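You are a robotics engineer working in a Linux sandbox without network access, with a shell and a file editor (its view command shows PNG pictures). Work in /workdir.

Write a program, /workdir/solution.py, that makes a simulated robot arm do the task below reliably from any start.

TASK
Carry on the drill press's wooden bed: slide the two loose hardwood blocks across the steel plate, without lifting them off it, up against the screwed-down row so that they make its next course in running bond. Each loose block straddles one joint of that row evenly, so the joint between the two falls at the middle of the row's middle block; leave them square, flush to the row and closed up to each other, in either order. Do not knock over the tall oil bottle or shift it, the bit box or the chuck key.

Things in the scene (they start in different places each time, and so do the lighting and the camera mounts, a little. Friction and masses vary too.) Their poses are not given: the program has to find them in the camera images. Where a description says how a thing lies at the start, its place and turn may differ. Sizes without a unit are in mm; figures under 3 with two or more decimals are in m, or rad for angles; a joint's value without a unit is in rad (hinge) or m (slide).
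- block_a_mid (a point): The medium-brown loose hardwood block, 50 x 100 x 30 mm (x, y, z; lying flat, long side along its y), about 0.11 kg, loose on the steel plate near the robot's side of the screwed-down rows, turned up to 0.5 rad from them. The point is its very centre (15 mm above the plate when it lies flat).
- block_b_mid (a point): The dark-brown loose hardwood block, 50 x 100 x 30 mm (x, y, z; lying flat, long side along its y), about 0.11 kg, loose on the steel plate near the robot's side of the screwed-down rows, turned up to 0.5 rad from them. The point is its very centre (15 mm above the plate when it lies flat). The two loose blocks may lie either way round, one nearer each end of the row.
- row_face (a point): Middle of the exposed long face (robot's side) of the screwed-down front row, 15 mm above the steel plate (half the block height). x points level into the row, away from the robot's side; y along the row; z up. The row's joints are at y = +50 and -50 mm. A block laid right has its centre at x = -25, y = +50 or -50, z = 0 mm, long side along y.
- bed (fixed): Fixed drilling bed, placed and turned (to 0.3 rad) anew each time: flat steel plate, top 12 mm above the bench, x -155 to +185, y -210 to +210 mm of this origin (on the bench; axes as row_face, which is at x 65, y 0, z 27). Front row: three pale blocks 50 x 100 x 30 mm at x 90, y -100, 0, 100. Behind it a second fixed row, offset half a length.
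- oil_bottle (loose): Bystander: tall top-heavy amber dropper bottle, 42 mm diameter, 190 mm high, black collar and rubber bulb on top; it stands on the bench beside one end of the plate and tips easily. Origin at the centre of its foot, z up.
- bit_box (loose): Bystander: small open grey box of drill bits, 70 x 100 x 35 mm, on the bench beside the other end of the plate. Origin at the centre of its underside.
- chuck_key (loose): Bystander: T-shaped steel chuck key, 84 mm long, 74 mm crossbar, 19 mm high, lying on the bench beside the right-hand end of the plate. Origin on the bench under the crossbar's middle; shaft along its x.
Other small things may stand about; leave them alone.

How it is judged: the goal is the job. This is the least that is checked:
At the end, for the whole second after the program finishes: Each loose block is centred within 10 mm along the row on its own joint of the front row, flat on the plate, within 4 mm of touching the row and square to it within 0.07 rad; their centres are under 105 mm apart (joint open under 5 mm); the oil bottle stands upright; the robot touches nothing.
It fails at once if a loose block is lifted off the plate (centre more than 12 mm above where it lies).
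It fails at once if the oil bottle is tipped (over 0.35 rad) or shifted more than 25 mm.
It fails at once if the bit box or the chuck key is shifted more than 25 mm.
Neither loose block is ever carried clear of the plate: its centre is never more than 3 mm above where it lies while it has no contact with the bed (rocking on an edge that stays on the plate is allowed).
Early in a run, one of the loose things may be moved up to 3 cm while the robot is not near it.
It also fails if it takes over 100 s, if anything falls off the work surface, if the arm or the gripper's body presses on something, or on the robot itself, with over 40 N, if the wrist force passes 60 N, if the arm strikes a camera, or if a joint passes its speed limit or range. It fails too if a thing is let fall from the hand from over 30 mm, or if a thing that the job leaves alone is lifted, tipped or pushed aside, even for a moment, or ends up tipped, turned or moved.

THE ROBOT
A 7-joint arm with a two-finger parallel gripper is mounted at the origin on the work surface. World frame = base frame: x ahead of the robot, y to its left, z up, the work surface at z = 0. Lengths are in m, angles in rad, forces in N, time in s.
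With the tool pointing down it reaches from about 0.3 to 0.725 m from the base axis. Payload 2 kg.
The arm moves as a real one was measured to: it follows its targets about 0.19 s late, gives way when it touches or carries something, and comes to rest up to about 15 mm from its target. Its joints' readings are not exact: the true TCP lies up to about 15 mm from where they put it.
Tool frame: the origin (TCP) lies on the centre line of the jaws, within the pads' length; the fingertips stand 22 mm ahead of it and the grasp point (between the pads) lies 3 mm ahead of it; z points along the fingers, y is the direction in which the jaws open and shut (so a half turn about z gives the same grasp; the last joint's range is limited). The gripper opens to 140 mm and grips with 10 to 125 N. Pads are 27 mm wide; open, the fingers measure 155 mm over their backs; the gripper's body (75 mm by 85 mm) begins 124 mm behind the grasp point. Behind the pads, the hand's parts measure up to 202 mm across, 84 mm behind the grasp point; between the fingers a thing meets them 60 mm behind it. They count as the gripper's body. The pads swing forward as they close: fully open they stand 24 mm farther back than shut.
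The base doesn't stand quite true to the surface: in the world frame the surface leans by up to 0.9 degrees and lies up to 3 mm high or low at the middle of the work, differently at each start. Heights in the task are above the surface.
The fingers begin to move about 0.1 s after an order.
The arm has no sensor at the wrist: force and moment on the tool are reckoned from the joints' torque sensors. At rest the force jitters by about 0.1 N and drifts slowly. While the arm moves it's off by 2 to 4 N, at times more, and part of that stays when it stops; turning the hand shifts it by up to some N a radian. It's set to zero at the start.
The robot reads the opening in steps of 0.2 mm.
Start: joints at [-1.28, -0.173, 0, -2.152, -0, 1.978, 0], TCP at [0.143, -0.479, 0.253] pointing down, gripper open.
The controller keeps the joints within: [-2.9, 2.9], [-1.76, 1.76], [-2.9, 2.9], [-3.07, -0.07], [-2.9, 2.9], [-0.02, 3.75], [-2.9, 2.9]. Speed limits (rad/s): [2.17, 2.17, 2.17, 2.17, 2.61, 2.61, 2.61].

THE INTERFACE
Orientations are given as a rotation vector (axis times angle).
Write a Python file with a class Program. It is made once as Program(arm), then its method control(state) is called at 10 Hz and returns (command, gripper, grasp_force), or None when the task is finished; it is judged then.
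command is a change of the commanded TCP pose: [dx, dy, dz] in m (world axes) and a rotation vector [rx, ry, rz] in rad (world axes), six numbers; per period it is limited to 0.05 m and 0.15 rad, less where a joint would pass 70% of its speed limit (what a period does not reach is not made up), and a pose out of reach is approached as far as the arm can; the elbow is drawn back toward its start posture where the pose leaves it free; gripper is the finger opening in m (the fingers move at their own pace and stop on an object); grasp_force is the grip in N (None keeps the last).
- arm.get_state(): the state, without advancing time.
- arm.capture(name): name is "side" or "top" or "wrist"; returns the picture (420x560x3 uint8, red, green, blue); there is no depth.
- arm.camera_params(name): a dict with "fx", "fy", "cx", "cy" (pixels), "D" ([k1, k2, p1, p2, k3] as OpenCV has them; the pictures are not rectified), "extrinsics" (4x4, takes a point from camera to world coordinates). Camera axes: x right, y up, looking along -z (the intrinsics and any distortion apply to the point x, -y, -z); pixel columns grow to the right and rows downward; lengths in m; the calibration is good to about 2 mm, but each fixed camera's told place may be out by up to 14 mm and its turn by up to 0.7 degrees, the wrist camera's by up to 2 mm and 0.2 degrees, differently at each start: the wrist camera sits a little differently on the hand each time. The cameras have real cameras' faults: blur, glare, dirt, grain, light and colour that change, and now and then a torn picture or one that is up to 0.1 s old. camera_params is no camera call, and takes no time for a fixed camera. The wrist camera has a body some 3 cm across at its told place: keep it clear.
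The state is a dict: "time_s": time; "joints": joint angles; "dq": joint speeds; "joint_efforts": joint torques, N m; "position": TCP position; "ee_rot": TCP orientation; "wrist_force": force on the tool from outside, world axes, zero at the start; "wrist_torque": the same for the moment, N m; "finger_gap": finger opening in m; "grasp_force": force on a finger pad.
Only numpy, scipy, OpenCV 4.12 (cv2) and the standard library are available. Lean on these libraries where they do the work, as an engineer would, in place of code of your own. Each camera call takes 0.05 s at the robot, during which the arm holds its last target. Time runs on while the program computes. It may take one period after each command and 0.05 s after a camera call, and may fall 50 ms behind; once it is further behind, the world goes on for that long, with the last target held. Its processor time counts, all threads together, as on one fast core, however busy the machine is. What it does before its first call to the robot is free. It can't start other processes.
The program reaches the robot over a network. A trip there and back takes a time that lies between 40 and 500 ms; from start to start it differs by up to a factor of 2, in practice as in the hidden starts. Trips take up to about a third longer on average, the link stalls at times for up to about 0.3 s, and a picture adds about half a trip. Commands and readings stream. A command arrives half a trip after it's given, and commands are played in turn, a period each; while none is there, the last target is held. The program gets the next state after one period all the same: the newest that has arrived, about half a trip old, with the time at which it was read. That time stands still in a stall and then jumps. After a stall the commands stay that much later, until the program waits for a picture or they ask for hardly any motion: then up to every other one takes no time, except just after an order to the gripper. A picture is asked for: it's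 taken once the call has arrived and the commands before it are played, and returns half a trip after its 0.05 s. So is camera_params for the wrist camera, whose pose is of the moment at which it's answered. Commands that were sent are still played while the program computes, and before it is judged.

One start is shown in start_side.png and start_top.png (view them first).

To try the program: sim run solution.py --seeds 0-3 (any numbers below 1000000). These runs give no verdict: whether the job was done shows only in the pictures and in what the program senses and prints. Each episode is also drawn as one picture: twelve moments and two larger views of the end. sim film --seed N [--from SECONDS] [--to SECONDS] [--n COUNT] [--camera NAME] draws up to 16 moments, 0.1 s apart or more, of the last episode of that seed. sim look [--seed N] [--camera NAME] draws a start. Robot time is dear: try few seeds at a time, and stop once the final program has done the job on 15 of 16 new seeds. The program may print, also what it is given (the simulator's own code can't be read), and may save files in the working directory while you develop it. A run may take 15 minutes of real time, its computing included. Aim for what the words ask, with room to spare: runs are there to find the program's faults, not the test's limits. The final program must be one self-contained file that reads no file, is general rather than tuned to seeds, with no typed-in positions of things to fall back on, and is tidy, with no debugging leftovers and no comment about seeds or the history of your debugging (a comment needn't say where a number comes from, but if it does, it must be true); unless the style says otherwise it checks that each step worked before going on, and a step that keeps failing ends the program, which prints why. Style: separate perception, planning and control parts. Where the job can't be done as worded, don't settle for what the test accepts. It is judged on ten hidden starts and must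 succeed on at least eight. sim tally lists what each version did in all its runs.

View /workdir/start_side.png

View /workdir/start_top.png

```bash
cd /workdir; ls -la; sim --help; nproc; python3 -V
```

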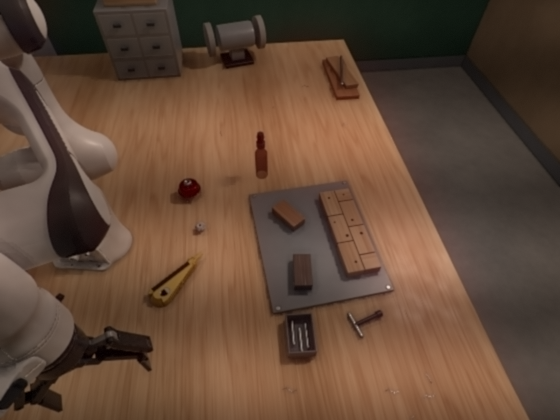

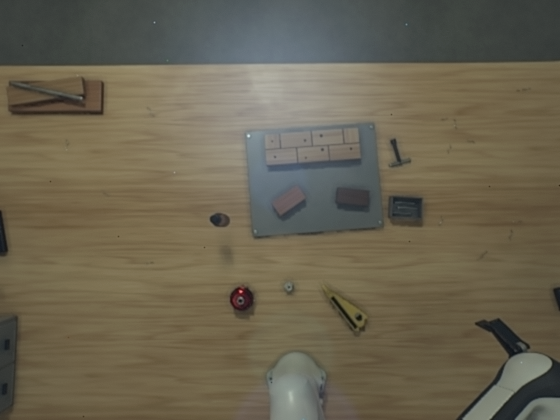

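```text
total 484
drwxr-xr-x  3 agent agent   4096 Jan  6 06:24 .
drwxr-xr-x 23 root  root    4096 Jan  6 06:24 ..
drwxr-xr-x  2 agent agent   4096 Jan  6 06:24 pics
-rw-r--r--  1 agent agent 240914 Jan  1  1970 start_side.png
-rw-r--r--  1 agent agent 239756 Jan  1  1970 start_top.png
usage: sim [-h] {run,look,film,tally} ...

positional arguments:
  {run,look,film,tally}

options:
  -h, --help            show this help message and exit
4
Python 3.13.15
```

```bash
cd /workdir; sim run --help; sim look --help; sim film --help; sim tally; python3 -c "import cv2,scipy,numpy;print(cv2.__version__,scipy.__version__,numpy.__version__)"; python3 -c "import matplotlib"; for s in 1 2 3 4 5 6; do sim look --seed $s --camera top; done; ls pics
```

```text
usage: sim run [-h] [--seeds SEEDS] [--film] program

positional arguments:
  program

options:
  -h, --help     show this help message and exit
  --seeds SEEDS
  --film
usage: sim look [-h] [--seed SEED] [--camera CAMERA]

options:
  -h, --help       show this help message and exit
  --seed SEED
  --camera CAMERA
usage: sim film [-h] [--seed SEED] [--from START] [--to STOP] [--n N]
                [--camera CAMERA]

options:
  -h, --help       show this help message and exit
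  --seed SEED
  --from START
  --to STOP
  --n N
  --camera CAMERA
no runs yet
4.12.0 1.16.1 2.3.5
picture: /workdir/pics/look_1.png
picture: /workdir/pics/look_2.png
picture: /workdir/pics/look_3.png
picture: /workdir/pics/look_4.png
picture: /workdir/pics/look_5.png
picture: /workdir/pics/look_6.png
look_1.png
look_2.png
look_3.png
look_4.png
look_5.png
look_6.png
Traceback (most recent call last):
  File "<string>", line 1, in <module>
    import matplotlib
ModuleNotFoundError: No module named 'matplotlib'
```

```bash
cd /workdir; cat > mont.py <<'E'
import sys,cv2,numpy as np
def mont(fs,out,cols=3,sc=1):
    ims=[cv2.imread(f) if isinstance(f,str) else f for f in fs]
    ims=[cv2.resize(i,None,fx=sc,fy=sc,interpolation=cv2.INTER_CUBIC) for i in ims]
    while len(ims)%cols: ims.append(ims[0]*0)
    cv2.imwrite(out,np.vstack([np.hstack(ims[i:i+cols]) for i in range(0,len(ims),cols)]))
if __name__=='__main__': mont(sys.argv[4:],sys.argv[1],int(sys.argv[2]),float(sys.argv[3]))
E
python3 mont.py m.png 3 1 pics/look_?.png
```

View /workdir/m.png

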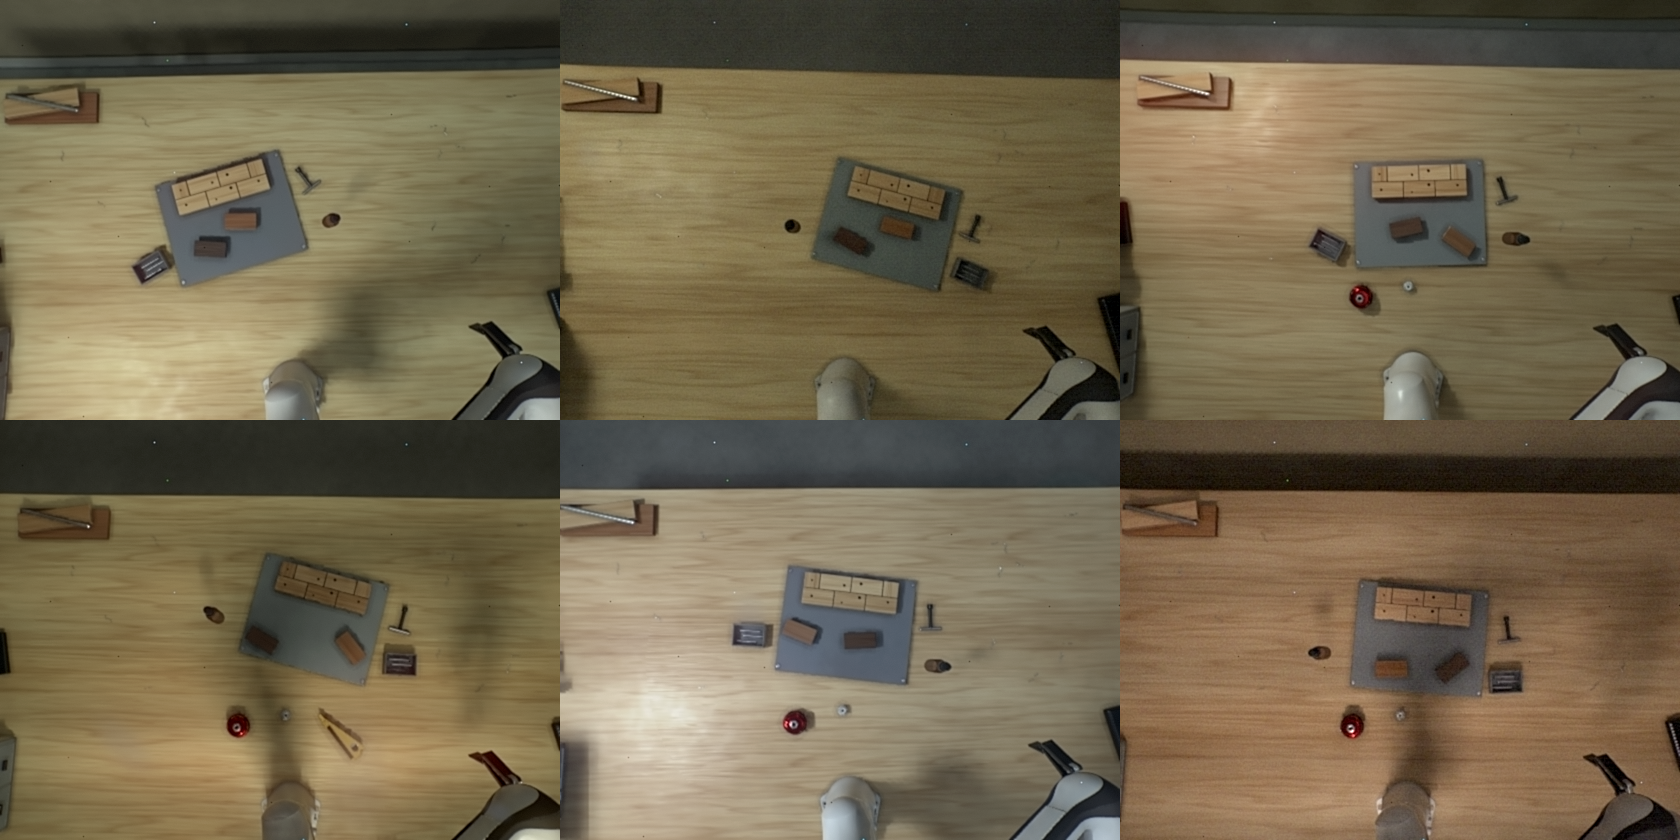

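```bash
cd /workdir; mkdir -p data; cat > probe.py <<'E'
import numpy as np, cv2, pickle, time
from scipy.spatial.transform import Rotation as R
np.set_printoptions(precision=4,suppress=True,linewidth=200)
class Program:
    def __init__(s,arm):
        s.arm=arm; s.g=s.run(); s.rec=[]; s.log=[]
    def control(s,st):
        s.st=st
        s.log.append((st,getattr(s,'p',None)))
        return next(s.g,None)
    def snap(s,n):
        t=s.st['time_s']
        im=s.arm.capture(n); cp=s.arm.camera_params(n); st=s.arm.get_state()
        s.rec.append((n,im,cp,st)); print(n,t,st['time_s'])
    def move(s,p,r,T,g=.14):
        p0,r0=s.p.copy(),s.r; d=(r*r0.inv()).as_rotvec(); n=int(T*10)
        for i in range(1,n+1):
            u=i/n;u=u*u*(3-2*u)
            q=p0+(np.array(p)-p0)*u; rr=R.from_rotvec(d*u)*r0
            c=np.r_[q-s.p,(rr*s.r.inv()).as_rotvec()]; s.p,s.r=q,rr
            yield c,g,20
        for i in range(12): yield np.zeros(6),g,20
        print('at',s.st['time_s'],s.p,np.array(s.st['position'])-s.p,(R.from_rotvec(s.st['ee_rot'])*s.r.inv()).as_rotvec(),np.array(s.st['joints']),np.array(s.st['wrist_force']))
    def run(s):
        print(s.st)
        s.p=np.array(s.st['position']); s.r=R.from_rotvec(s.st['ee_rot']); print(s.r.as_matrix())
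        for n in('top','side','wrist'): s.snap(n); print(s.rec[-1][2])
        down=lambda a:R.from_euler('z',a)*R.from_euler('x',np.pi)
        yield from s.move([.25,-.42,.33],down(-1.0),1.5)
        yield from s.move([.45,0,.33],down(0),2.5)
        s.snap('wrist');print(s.rec[-1][2])
        yield from s.move([.45,0,.25],down(0),1.5,.075)
        s.snap('wrist')
        yield from s.move([.45,0,.25],down(-np.pi/2),2,.075)
        s.snap('wrist');s.snap('side');s.snap('top')
        yield from s.move([.45,0,.13],down(-np.pi/2),2,.075)
        s.snap('wrist')
        yield from s.move([.45,0,.13],down(0),2,.075)
        s.snap('wrist');s.snap('side');s.snap('top')
        pickle.dump((s.rec,s.log),open('data/probe_%d.pkl'%time.time(),'wb'))
E
sim run probe.py --seeds 1; ls data pics
```

```text
seed 1: ran (23.52 s)
  peaks (forces smoothed over 0.04 s; joint_speed as a share of its limit): {'wrist_N': 0.82, 'joint_speed': 0.44}
  printed:
    {'time_s': 0.0, 'joints': array([-1.28  , -0.1732,  0.    , -2.1515,  0.    ,  1.9783, -0.    ]), 'dq': array([-0.0005, -0.0002,  0.0008, -0.    ,  0.0004,  0.0001,  0.0001]), 'joint_efforts': array([  0.2608, -25.3205,   0.2327,  23.9821,   0.728 ,   2.597 ,   0.0923]), 'position': array([ 0.1434, -0.4791,  0.2532]), 'ee_rot': array([ 2.5199, -1.8761,  0.0001]), 'wrist_force': array([0., 0., 0.]), 'wrist_torque': array([ 0.0032, -0.0072,  0.0021]), 'grasp_force': 0.0, 'finger_gap': 0.140045}
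    [[ 0.2867 -0.958   0.    ]
     [-0.958  -0.2867 -0.    ]
     [ 0.     -0.     -1.    ]]
    top 0.0 0.1583
    {'fx': 373.12333333333333, 'fy': 373.12333333333333, 'cx': 279.5, 'cy': 209.5, 'D': array([-0.05,  0.06,  0.  ,  0.  ,  0.  ]), 'extrinsics': array([[-0.0199,  0.9971, -0.074 ,  0.4458],
           [-0.9998, -0.0204, -0.0051,  0.0418],
           [-0.0066,  0.0739,  0.9972,  1.2052],
           [ 0.    ,  0.    ,  0.    ,  1.    ]])}
    side 0.0 0.3917
    {'fx': 372.89000000000004, 'fy': 372.89000000000004, 'cx': 279.5, 'cy': 209.5, 'D': array([-0.05,  0.06,  0.  ,  0.  ,  0.  ]), 'extrinsics': array([[ 0.9787,  0.177 , -0.1043,  0.4215],
           [-0.2028,  0.7497, -0.6299, -0.6887],
           [-0.0333,  0.6376,  0.7696,  0.9245],
           [ 0.    ,  0.    ,  0.    ,  1.    ]])}
    wrist 0.0 0.7417
    {'fx': 426.6033333333334, 'fy': 426.6033333333334, 'cx': 269.03499999999997, 'cy': 202.7275, 'D': array([0., 0., 0., 0., 0.]), 'extrinsics': array([[ 0.958 , -0.2798, -0.0634,  0.1035],
           [ 0.2869,  0.9335,  0.2153, -0.4116],
           [-0.0011, -0.2244,  0.9745,  0.456 ],
           [ 0.    ,  0.    ,  0.    ,  1.    ]])}
    at 3.4333 [ 0.25 -0.42  0.33] [-0.0014 -0.0035 -0.0056] [-0.0141  0.0097 -0.0136] [-1.1228 -0.2317  0.0831 -2.0309  0.0037  1.8071 -0.029 ] [-0.4309  2.1162 -0.9746]
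    at 7.1333 [0.45 0.   0.33] [-0.0076  0.0019 -0.003 ] [0.0122 0.0098 0.0083] [-0.2935 -0.3757  0.2447 -2.1468  0.1025  1.7695 -0.095 ] [ 1.2214  6.4262 -0.1812]
    wrist 7.1333 7.5083
    {'fx': 426.6033333333334, 'fy': 426.6033333333334, 'cx': 269.03499999999997, 'cy': 202.7275, 'D': array([0., 0., 0., 0., 0.]), 'extrinsics': array([[-0.0087, -0.9767, -0.2144,  0.3686],
           [ 0.9999, -0.0059, -0.0135, -0.02  ],
           [ 0.0119, -0.2145,  0.9767,  0.5302],
           [ 0.    ,  0.    ,  0.    ,  1.    ]])}
    at 10.2167 [0.45 0.   0.25] [-0.0033  0.002   0.0015] [0.0144 0.013  0.008 ] [-0.1153 -0.3248  0.1008 -2.3035  0.0501  1.9665 -0.0476] [2.1308 6.3722 0.8204]
    wrist 10.2167 10.5917
    at 13.7917 [0.45 0.   0.25] [-0.0036 -0.0018  0.0006] [-0.0006  0.0151  0.0112] [-0.1553 -0.3248  0.1385 -2.3038  0.0466  1.9665  1.5169] [-0.5763  0.5388  0.1066]
    wrist 13.7917 14.175
    side 13.7917 14.3917
    top 13.7917 14.5917
    at 17.8 [0.45 0.   0.13] [-0.0035  0.0016  0.0011] [0.0141 0.0157 0.0062] [-0.0627 -0.1817  0.0582 -2.4903  0.0326  2.2928  1.5373] [-2.0069 -0.13    1.0638]
    wrist 17.8 18.1833
    at 21.4 [0.45 0.   0.13] [-0.0029  0.0021  0.0013] [ 0.0085  0.0141 -0.0203] [ 0.0652 -0.1817 -0.0653 -2.4902 -0.0042  2.2949  0.0243] [ 2.1749  5.4261 -0.1344]
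    wrist 21.4 21.7417
    side 21.4 21.9333
    top 21.4 22.175
seed 1 drawn, picture: /workdir/pics/film_1_1.png
1 run
data:
probe_1799216735.pkl

pics:
film_1_1.png
look_1.png
look_2.png
look_3.png
look_4.png
look_5.png
look_6.png
```

```bash
cd /workdir; python3 -c "
import pickle,glob,mont
rec,log=pickle.load(open(glob.glob('data/probe*')[0],'rb'))
mont.mont([r[1][:,:,::-1] for r in rec],'m.png',3)
import numpy as np
np.set_printoptions(precision=4,suppress=True,linewidth=200)
from scipy.spatial.transform import Rotation as R
for n,im,cp,st in rec:
  if n=='wrist':
    T=np.eye(4);T[:3,:3]=R.from_rotvec(st['ee_rot']).as_matrix();T[:3,3]=st['position']
    print(np.linalg.inv(T)@cp['extrinsics'])
for st,p in log[1:130]: print(round(st['time_s'],3),p,st['position']-p,st['wrist_force'],st['finger_gap'])
"
```

View /workdir/m.png

```text
[[-0.0002 -0.9745 -0.2244 -0.076 ]
 [-1.      0.0004 -0.001   0.0189]
 [ 0.001   0.2244 -0.9745 -0.2028]
 [ 0.      0.      0.      1.    ]]
[[-0.0002 -0.9745 -0.2243 -0.076 ]
 [-1.      0.0004 -0.001   0.0189]
 [ 0.0011  0.2243 -0.9745 -0.2028]
 [ 0.      0.      0.      1.    ]]
[[-0.0002 -0.9745 -0.2243 -0.076 ]
 [-1.      0.0004 -0.001   0.0189]
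 [ 0.0011  0.2243 -0.9745 -0.2028]
 [ 0.      0.      0.      1.    ]]
[[-0.0002 -0.9745 -0.2244 -0.076 ]
 [-1.      0.0004 -0.001   0.0189]
 [ 0.0011  0.2244 -0.9745 -0.2027]
 [ 0.      0.      0.      1.    ]]
[[-0.0002 -0.9745 -0.2243 -0.076 ]
 [-1.      0.0004 -0.001   0.0189]
 [ 0.0011  0.2243 -0.9745 -0.2028]
 [ 0.      0.      0.      1.    ]]
[[-0.0001 -0.9745 -0.2243 -0.076 ]
 [-1.      0.0004 -0.001   0.0189]
 [ 0.001   0.2243 -0.9745 -0.2028]
 [ 0.      0.      0.      1.    ]]
0.85 [ 0.1447 -0.4783  0.2542] [-0.0014 -0.0008 -0.001 ] [-0.0444  0.0316  0.1481] 0.140045
0.942 [ 0.1486 -0.4762  0.2569] [-0.0052 -0.0029 -0.0037] [0.0224 0.1563 0.0202] 0.140045
1.033 [ 0.1545 -0.4729  0.2612] [-0.0111 -0.0061 -0.008 ] [-0.0883 -0.1061  0.0367] 0.140045
1.142 [ 0.1621 -0.4687  0.2667] [-0.0179 -0.0101 -0.0135] [-0.5482 -0.1391 -0.1727] 0.140045
1.25 [ 0.171  -0.4638  0.2731] [-0.0237 -0.0141 -0.0198] [-0.9064 -0.21    0.3518] 0.140045
1.325 [ 0.1809 -0.4583  0.2802] [-0.0296 -0.0183 -0.0262] [-1.1561  0.2017  0.4777] 0.140045
1.45 [ 0.1914 -0.4525  0.2878] [-0.0309 -0.02   -0.0296] [-0.604  -0.1613 -0.6243] 0.140045
1.542 [ 0.202  -0.4466  0.2954] [-0.0334 -0.0217 -0.0319] [ 0.2525  0.1848 -0.2397] 0.140045
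1.65 [ 0.2125 -0.4408  0.303 ] [-0.0331 -0.0218 -0.0313] [-0.1202  0.6228 -0.4627] 0.140045
1.75 [ 0.2224 -0.4353  0.3101] [-0.0327 -0.0215 -0.0303] [-0.307   0.1673 -0.6491] 0.140045
1.833 [ 0.2313 -0.4304  0.3165] [-0.0331 -0.0216 -0.0299] [-1.1709  0.2397 -0.6655] 0.140045
1.95 [ 0.2389 -0.4261  0.322 ] [-0.029  -0.019  -0.0262] [ 0.7403  0.8595 -0.0533] 0.140045
2.042 [ 0.2448 -0.4229  0.3263] [-0.0263 -0.0174 -0.0239] [ 0.2639  1.471  -0.0666] 0.140045
2.142 [ 0.2486 -0.4208  0.329 ] [-0.0216 -0.0147 -0.0203] [ 0.0078  1.0699 -1.0055] 0.140045
2.25 [ 0.25 -0.42  0.33] [-0.0148 -0.0109 -0.0153] [ 1.1153  1.5606 -0.8344] 0.140045
2.342 [ 0.25 -0.42  0.33] [-0.0091 -0.0079 -0.0112] [ 0.3637  1.8606 -0.8991] 0.140045
2.45 [ 0.25 -0.42  0.33] [-0.0046 -0.0056 -0.0077] [ 0.74    2.2897 -0.8172] 0.140045
2.542 [ 0.25 -0.42  0.33] [-0.0028 -0.0046 -0.0062] [ 0.1501  2.2595 -1.1344] 0.140045
2.65 [ 0.25 -0.42  0.33] [-0.0022 -0.0042 -0.0057] [ 0.0319  2.1826 -1.0704] 0.140045
2.75 [ 0.25 -0.42  0.33] [-0.0023 -0.0041 -0.0057] [ 0.1938  1.9347 -1.4266] 0.140045
2.85 [ 0.25 -0.42  0.33] [-0.0022 -0.004  -0.0057] [ 0.1401  2.0102 -1.2217] 0.140045
2.942 [ 0.25 -0.42  0.33] [-0.002  -0.0039 -0.0057] [-0.3898  2.026  -1.3443] 0.140045
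3.042 [ 0.25 -0.42  0.33] [-0.0018 -0.0037 -0.0057] [-0.1957  1.9894 -1.3446] 0.140045
3.142 [ 0.25 -0.42  0.33] [-0.0017 -0.0036 -0.0057] [-0.1377  2.0967 -1.2002] 0.140045
3.25 [ 0.25 -0.42  0.33] [-0.0016 -0.0036 -0.0057] [ 0.112   2.1382 -1.2166] 0.140045
3.342 [ 0.25 -0.42  0.33] [-0.0015 -0.0035 -0.0057] [-0.2239  2.2047 -1.1805] 0.140045
3.433 [ 0.25 -0.42  0.33] [-0.0014 -0.0035 -0.0056] [-0.4309  2.1162 -0.9746] 0.140045
3.55 [ 0.2509 -0.418   0.33  ] [-0.0022 -0.0053 -0.0056] [ 0.0904  2.3618 -1.0143] 0.140045
3.642 [ 0.2536 -0.4124  0.33  ] [-0.0048 -0.011  -0.0056] [ 0.1329  2.2701 -1.2007] 0.140045
3.742 [ 0.2579 -0.4033  0.33  ] [-0.0089 -0.0198 -0.0056] [-0.1569  2.2712 -1.1467] 0.140045
3.85 [ 0.2637 -0.3912  0.33  ] [-0.0135 -0.0307 -0.0057] [-0.3217  2.2307 -1.3601] 0.140045
3.942 [ 0.2708 -0.3763  0.33  ] [-0.018  -0.0427 -0.0055] [ 0.0686  1.4718 -0.5118] 0.140045
4.042 [ 0.279 -0.359  0.33 ] [-0.0216 -0.0546 -0.0043] [-0.2825  1.375  -0.7047] 0.140045
4.15 [ 0.2883 -0.3397  0.33  ] [-0.0239 -0.0639 -0.0032] [ 0.6445  0.7053 -0.4076] 0.140045
4.25 [ 0.2983 -0.3185  0.33  ] [-0.0258 -0.0715 -0.0026] [ 0.4974  0.2368 -0.5944] 0.140045
4.333 [ 0.3091 -0.2959  0.33  ] [-0.0287 -0.0801 -0.0021] [ 0.1318  0.8928 -0.2128] 0.140045
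4.45 [ 0.3204 -0.2722  0.33  ] [-0.0281 -0.0812 -0.0015] [ 0.9797  0.007  -0.6145] 0.140045
4.55 [ 0.3321 -0.2476  0.33  ] [-0.0289 -0.0841 -0.001 ] [ 1.8348  1.9966 -0.3018] 0.140045
4.65 [ 0.344  -0.2226  0.33  ] [-0.0296 -0.0859 -0.0007] [1.4741 0.8684 0.3796] 0.140045
4.75 [ 0.356  -0.1974  0.33  ] [-0.03   -0.0866 -0.0004] [2.1481 2.4788 0.5543] 0.140045
4.85 [ 0.3679 -0.1724  0.33  ] [-0.0302 -0.0863 -0.0003] [2.5799 1.6456 1.0817] 0.140045
4.942 [ 0.3796 -0.1478  0.33  ] [-0.0311 -0.0873 -0.0003] [2.5398 2.1301 0.1231] 0.140045
5.05 [ 0.3909 -0.1241  0.33  ] [-0.0296 -0.083  -0.0004] [1.5011 3.3994 0.3155] 0.140045
5.15 [ 0.4017 -0.1015  0.33  ] [-0.0289 -0.0799 -0.0005] [2.3841 3.9496 1.0248] 0.140045
5.233 [ 0.4117 -0.0803  0.33  ] [-0.0297 -0.0801 -0.0006] [2.3144 5.4282 0.2313] 0.140045
5.342 [ 0.421 -0.061  0.33 ] [-0.0285 -0.0727 -0.0015] [2.1523 3.8509 0.1249] 0.140045
5.425 [ 0.4292 -0.0437  0.33  ] [-0.0304 -0.0702 -0.0024] [2.1287 3.6599 0.0686] 0.140045
5.55 [ 0.4363 -0.0288  0.33  ] [-0.03   -0.0575 -0.0034] [ 2.5827  4.8365 -0.3489] 0.140045
5.642 [ 0.4421 -0.0167  0.33  ] [-0.0302 -0.0516 -0.0032] [ 1.2717  4.8604 -0.3639] 0.140045
5.742 [ 0.4464 -0.0076  0.33  ] [-0.0283 -0.0431 -0.0028] [1.4396 5.2379 0.7148] 0.140045
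5.85 [ 0.4491 -0.002   0.33  ] [-0.0241 -0.0323 -0.0025] [ 1.4415  4.8769 -0.1547] 0.140045
5.942 [0.45 0.   0.33] [-0.0197 -0.0225 -0.0025] [1.0915 6.1054 0.1936] 0.140045
6.05 [0.45 0.   0.33] [-0.0143 -0.0114 -0.0028] [1.8003 5.5319 0.3535] 0.140045
6.15 [0.45 0.   0.33] [-0.0107 -0.0041 -0.0033] [ 1.2841  6.1859 -0.2338] 0.140045
6.25 [0.45 0.   0.33] [-0.0086  0.0002 -0.0037] [0.7812 6.4491 0.0099] 0.140045
6.333 [0.45 0.   0.33] [-0.0077  0.0017 -0.0037] [ 0.1675  6.4616 -0.4352] 0.140045
6.433 [0.45 0.   0.33] [-0.0073  0.0021 -0.0036] [ 0.3547  6.279  -0.2246] 0.140045
6.542 [0.45 0.   0.33] [-0.0073  0.0019 -0.0033] [ 0.3973  6.0556 -0.4523] 0.140045
6.65 [0.45 0.   0.33] [-0.0074  0.0016 -0.0032] [ 0.7812  6.42   -0.4014] 0.140045
6.75 [0.45 0.   0.33] [-0.0075  0.0017 -0.0031] [ 0.9219  6.4353 -0.3897] 0.140045
6.833 [0.45 0.   0.33] [-0.0076  0.0017 -0.003 ] [ 0.9427  6.4019 -0.4056] 0.140045
6.933 [0.45 0.   0.33] [-0.0076  0.0018 -0.003 ] [ 1.0516  6.6088 -0.5198] 0.140045
7.05 [0.45 0.   0.33] [-0.0076  0.0019 -0.003 ] [ 1.3674  6.2829 -0.4969] 0.140045
7.133 [0.45 0.   0.33] [-0.0076  0.0019 -0.003 ] [ 1.2214  6.4262 -0.1812] 0.140045
7.6 [0.45  0.    0.329] [-0.0076  0.0022 -0.0021] [ 1.177   6.441  -0.1406] 0.140045
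7.708 [0.45   0.     0.3261] [-0.0076  0.0022  0.0007] [ 1.2482  6.4698 -0.1296] 0.140045
7.8 [0.45   0.     0.3217] [-0.0075  0.0021  0.0051] [ 1.1406  6.3576 -0.1164] 0.12598499999999999
7.9 [0.45  0.    0.316] [-0.0071  0.002   0.0106] [ 1.106   6.3551 -0.1535] 0.10101
8.017 [0.45   0.     0.3093] [-0.006   0.002   0.0162] [1.3617 6.2005 0.9256] 0.07548
8.117 [0.45   0.     0.3018] [-0.0046  0.0022  0.0215] [1.128  6.4179 1.8761] 0.074925
8.217 [0.45  0.    0.294] [-0.0034  0.0022  0.0249] [1.9227 7.0911 1.2407] 0.074925
8.283 [0.45  0.    0.286] [-0.003   0.0021  0.0289] [1.3273 6.5573 1.8895] 0.074925
8.417 [0.45   0.     0.2782] [-0.0026  0.0021  0.0269] [1.6942 6.5898 1.4519] 0.074925
8.517 [0.45   0.     0.2707] [-0.0024  0.0021  0.0263] [1.3764 6.5293 1.5589] 0.074925
8.617 [0.45  0.    0.264] [-0.0025  0.0021  0.0249] [1.45   6.7845 1.0883] 0.074925
8.717 [0.45   0.     0.2583] [-0.0025  0.0021  0.0227] [1.4149 6.4583 1.0573] 0.074925
8.817 [0.45   0.     0.2539] [-0.0027  0.002   0.0196] [1.6073 6.446  1.4391] 0.074925
8.917 [0.45  0.    0.251] [-0.0028  0.0021  0.0156] [1.0231 6.5956 1.4027] 0.074925
9.017 [0.45 0.   0.25] [-0.003   0.002   0.0106] [1.8092 6.2356 0.4659] 0.074925
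9.108 [0.45 0.   0.25] [-0.0032  0.002   0.0063] [1.9426 5.6466 0.7655] 0.074925
9.208 [0.45 0.   0.25] [-0.0033  0.002   0.0029] [2.0689 5.8489 1.3604] 0.074925
9.308 [0.45 0.   0.25] [-0.0035  0.002   0.0012] [2.0725 6.5605 0.9704] 0.074925
9.408 [0.45 0.   0.25] [-0.0035  0.0021  0.0009] [1.9743 6.5237 1.5173] 0.074925
9.508 [0.45 0.   0.25] [-0.0034  0.0021  0.001 ] [1.9788 6.2818 1.2827] 0.074925
9.617 [0.45 0.   0.25] [-0.0033  0.0021  0.0011] [2.0689 6.5616 1.3355] 0.074925
9.708 [0.45 0.   0.25] [-0.0033  0.0021  0.0012] [2.0817 6.5024 1.206 ] 0.074925
9.808 [0.45 0.   0.25] [-0.0033  0.0021  0.0012] [1.9479 6.364  1.353 ] 0.074925
9.917 [0.45 0.   0.25] [-0.0033  0.0021  0.0013] [1.8132 6.2375 1.1267] 0.074925
10.008 [0.45 0.   0.25] [-0.0033  0.0021  0.0014] [1.8465 6.3582 1.0584] 0.074925
10.108 [0.45 0.   0.25] [-0.0033  0.0021  0.0014] [1.614  6.4123 1.3843] 0.074925
10.217 [0.45 0.   0.25] [-0.0033  0.002   0.0015] [2.1308 6.3722 0.8204] 0.074925
10.692 [0.45 0.   0.25] [-0.0034  0.0021  0.0016] [2.1187 6.2915 0.9721] 0.074925
10.792 [0.45 0.   0.25] [-0.0034  0.0021  0.0015] [2.19   6.2195 1.1198] 0.074925
10.883 [0.45 0.   0.25] [-0.0034  0.0021  0.0016] [2.6307 6.2268 1.0165] 0.074925
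11.0 [0.45 0.   0.25] [-0.0034  0.0021  0.0015] [2.4627 6.1712 0.7251] 0.074925
11.092 [0.45 0.   0.25] [-0.0034  0.0021  0.0015] [2.426  6.3588 0.566 ] 0.074925
11.2 [0.45 0.   0.25] [-0.0034  0.0021  0.0015] [2.5294 5.6738 0.7887] 0.074925
11.292 [0.45 0.   0.25] [-0.0034  0.0021  0.0015] [2.6117 4.5253 0.1401] 0.074925
11.383 [0.45 0.   0.25] [-0.0035  0.0021  0.0015] [3.4139 5.2329 0.7088] 0.074925
11.5 [0.45 0.   0.25] [-0.0035  0.0021  0.0015] [3.2199 4.0634 0.7286] 0.074925
11.592 [0.45 0.   0.25] [-0.0035  0.0021  0.0015] [2.9082 4.1554 0.4733] 0.074925
11.7 [0.45 0.   0.25] [-0.0035  0.0017  0.0013] [ 2.2236  3.2905 -0.2352] 0.074925
11.8 [0.45 0.   0.25] [-0.0035  0.0011  0.0012] [ 1.8795  3.0947 -0.4978] 0.074925
11.892 [0.45 0.   0.25] [-0.0035  0.0004  0.001 ] [ 2.6593  2.6757 -0.0525] 0.074925
12.0 [0.45 0.   0.25] [-0.0036 -0.0005  0.0008] [ 2.4539  1.7632 -0.2237] 0.074925
12.075 [0.45 0.   0.25] [-0.0036 -0.001   0.0007] [2.2238 1.8047 0.3493] 0.074925
12.2 [0.45 0.   0.25] [-0.0037 -0.0018  0.0005] [ 1.5488  2.0941 -0.1028] 0.074925
12.292 [0.45 0.   0.25] [-0.0037 -0.0023  0.0003] [0.8513 1.7472 1.1565] 0.074925
12.383 [0.45 0.   0.25] [-0.0037 -0.0027  0.0002] [0.5573 0.9839 0.1557] 0.074925
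12.5 [0.45 0.   0.25] [-0.0037 -0.0031  0.0001] [-0.1833  1.4787  1.398 ] 0.074925
12.6 [0.45 0.   0.25] [-0.0037 -0.0033  0.    ] [-0.5552  1.5485  1.5443] 0.074925
12.683 [0.45 0.   0.25] [-0.0037 -0.0033  0.    ] [-0.8139  1.6376  1.7287] 0.074925
12.8 [0.45 0.   0.25] [-0.0037 -0.0033  0.    ] [-1.3833  1.4385  1.0667] 0.074925
12.883 [0.45 0.   0.25] [-0.0037 -0.0033  0.    ] [-1.0371  1.2962  0.9486] 0.074925
12.967 [0.45 0.   0.25] [-0.0037 -0.0033  0.    ] [-0.9946  1.3552  0.7983] 0.074925
13.092 [0.45 0.   0.25] [-0.0038 -0.0034  0.    ] [-0.8117  1.245   0.7816] 0.074925
13.2 [0.45 0.   0.25] [-0.0037 -0.0034  0.    ] [-1.2553  0.8469  1.0172] 0.074925
13.3 [0.45 0.   0.25] [-0.0037 -0.0035  0.0001] [-1.1474  1.2225  1.0701] 0.074925
13.4 [0.45 0.   0.25] [-0.0037 -0.0034  0.0002] [-0.9736  0.7724  1.131 ] 0.074925
13.5 [0.45 0.   0.25] [-0.0037 -0.003   0.0003] [-0.978   0.8366  1.167 ] 0.074925
13.583 [0.45 0.   0.25] [-0.0037 -0.0027  0.0004] [-1.0922  0.4952  0.8437] 0.074925
13.692 [0.45 0.   0.25] [-0.0036 -0.0022  0.0005] [-0.779   0.4975  0.6878] 0.074925
13.792 [0.45 0.   0.25] [-0.0036 -0.0018  0.0006] [-0.5763  0.5388  0.1066] 0.074925
14.692 [0.45   0.     0.2491] [-0.0036 -0.0006  0.0018] [-0.8142  0.022  -0.1555] 0.074925
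14.792 [0.45   0.     0.2466] [-0.0036 -0.0006  0.0043] [-0.7686  0.0747  0.0485] 0.074925
14.892 [0.45   0.     0.2427] [-0.0036 -0.0005  0.0082] [-0.7866  0.2729 -0.1773] 0.074925
14.992 [0.45   0.     0.2375] [-0.0038 -0.0003  0.0129] [-0.7208  0.2232  0.4138] 0.074925
15.092 [0.45   0.     0.2313] [-0.0038 -0.0001  0.0176] [-0.9084 -0.3952  1.0983] 0.074925
15.183 [0.45   0.     0.2241] [-0.0038  0.0001  0.022 ] [-1.0097 -0.4188  1.2616] 0.074925
```

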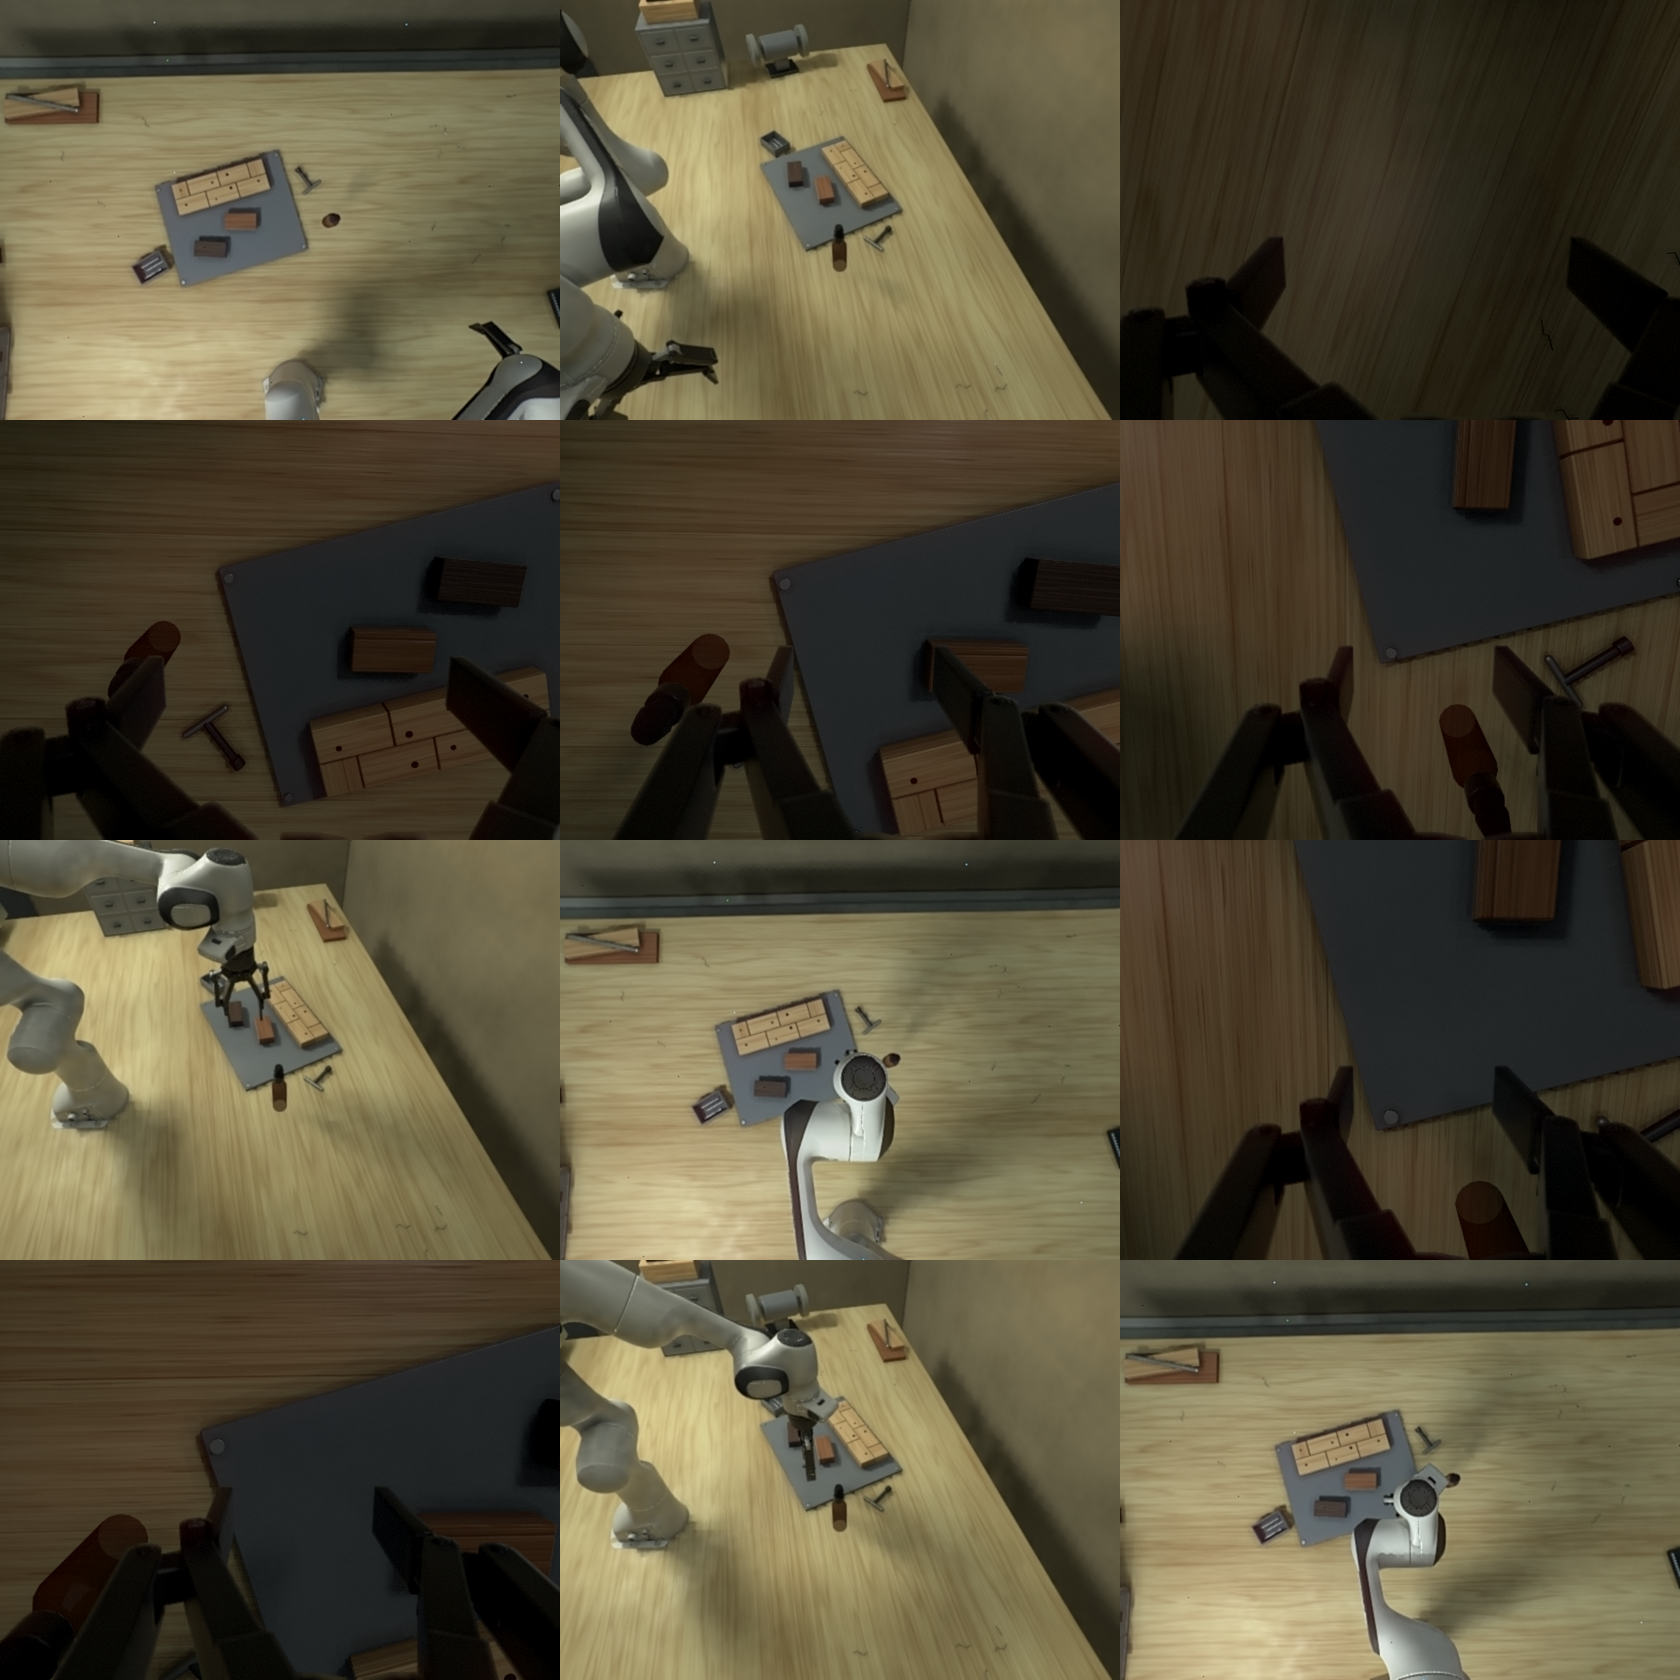

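```bash
cd /workdir; python3 -c "
import pickle,glob,mont,cv2,numpy as np
rec,log=pickle.load(open(glob.glob('data/probe*')[0],'rb'))
o=[]
for i in (3,8):
  im=rec[i][1].astype(np.float32)
  o.append(np.clip(im*3,0,255).astype(np.uint8)[:,:,::-1])
  b=cv2.GaussianBlur(im,(0,0),.8)+4
  c=np.log(b[...,0]/b[...,2]); o.append(cv2.cvtColor(np.clip(c*160+80,0,255).astype(np.uint8),cv2.COLOR_GRAY2BGR))
mont.mont(o,'m.png',2,1.7)
"; for s in 7 8 9 10 11 12 13 14 15 16 17 18; do sim look --seed $s --camera top >/dev/null; done; python3 mont.py m2.png 3 1 pics/look_{7..18}.png
```

View /workdir/m.png

View /workdir/m2.png

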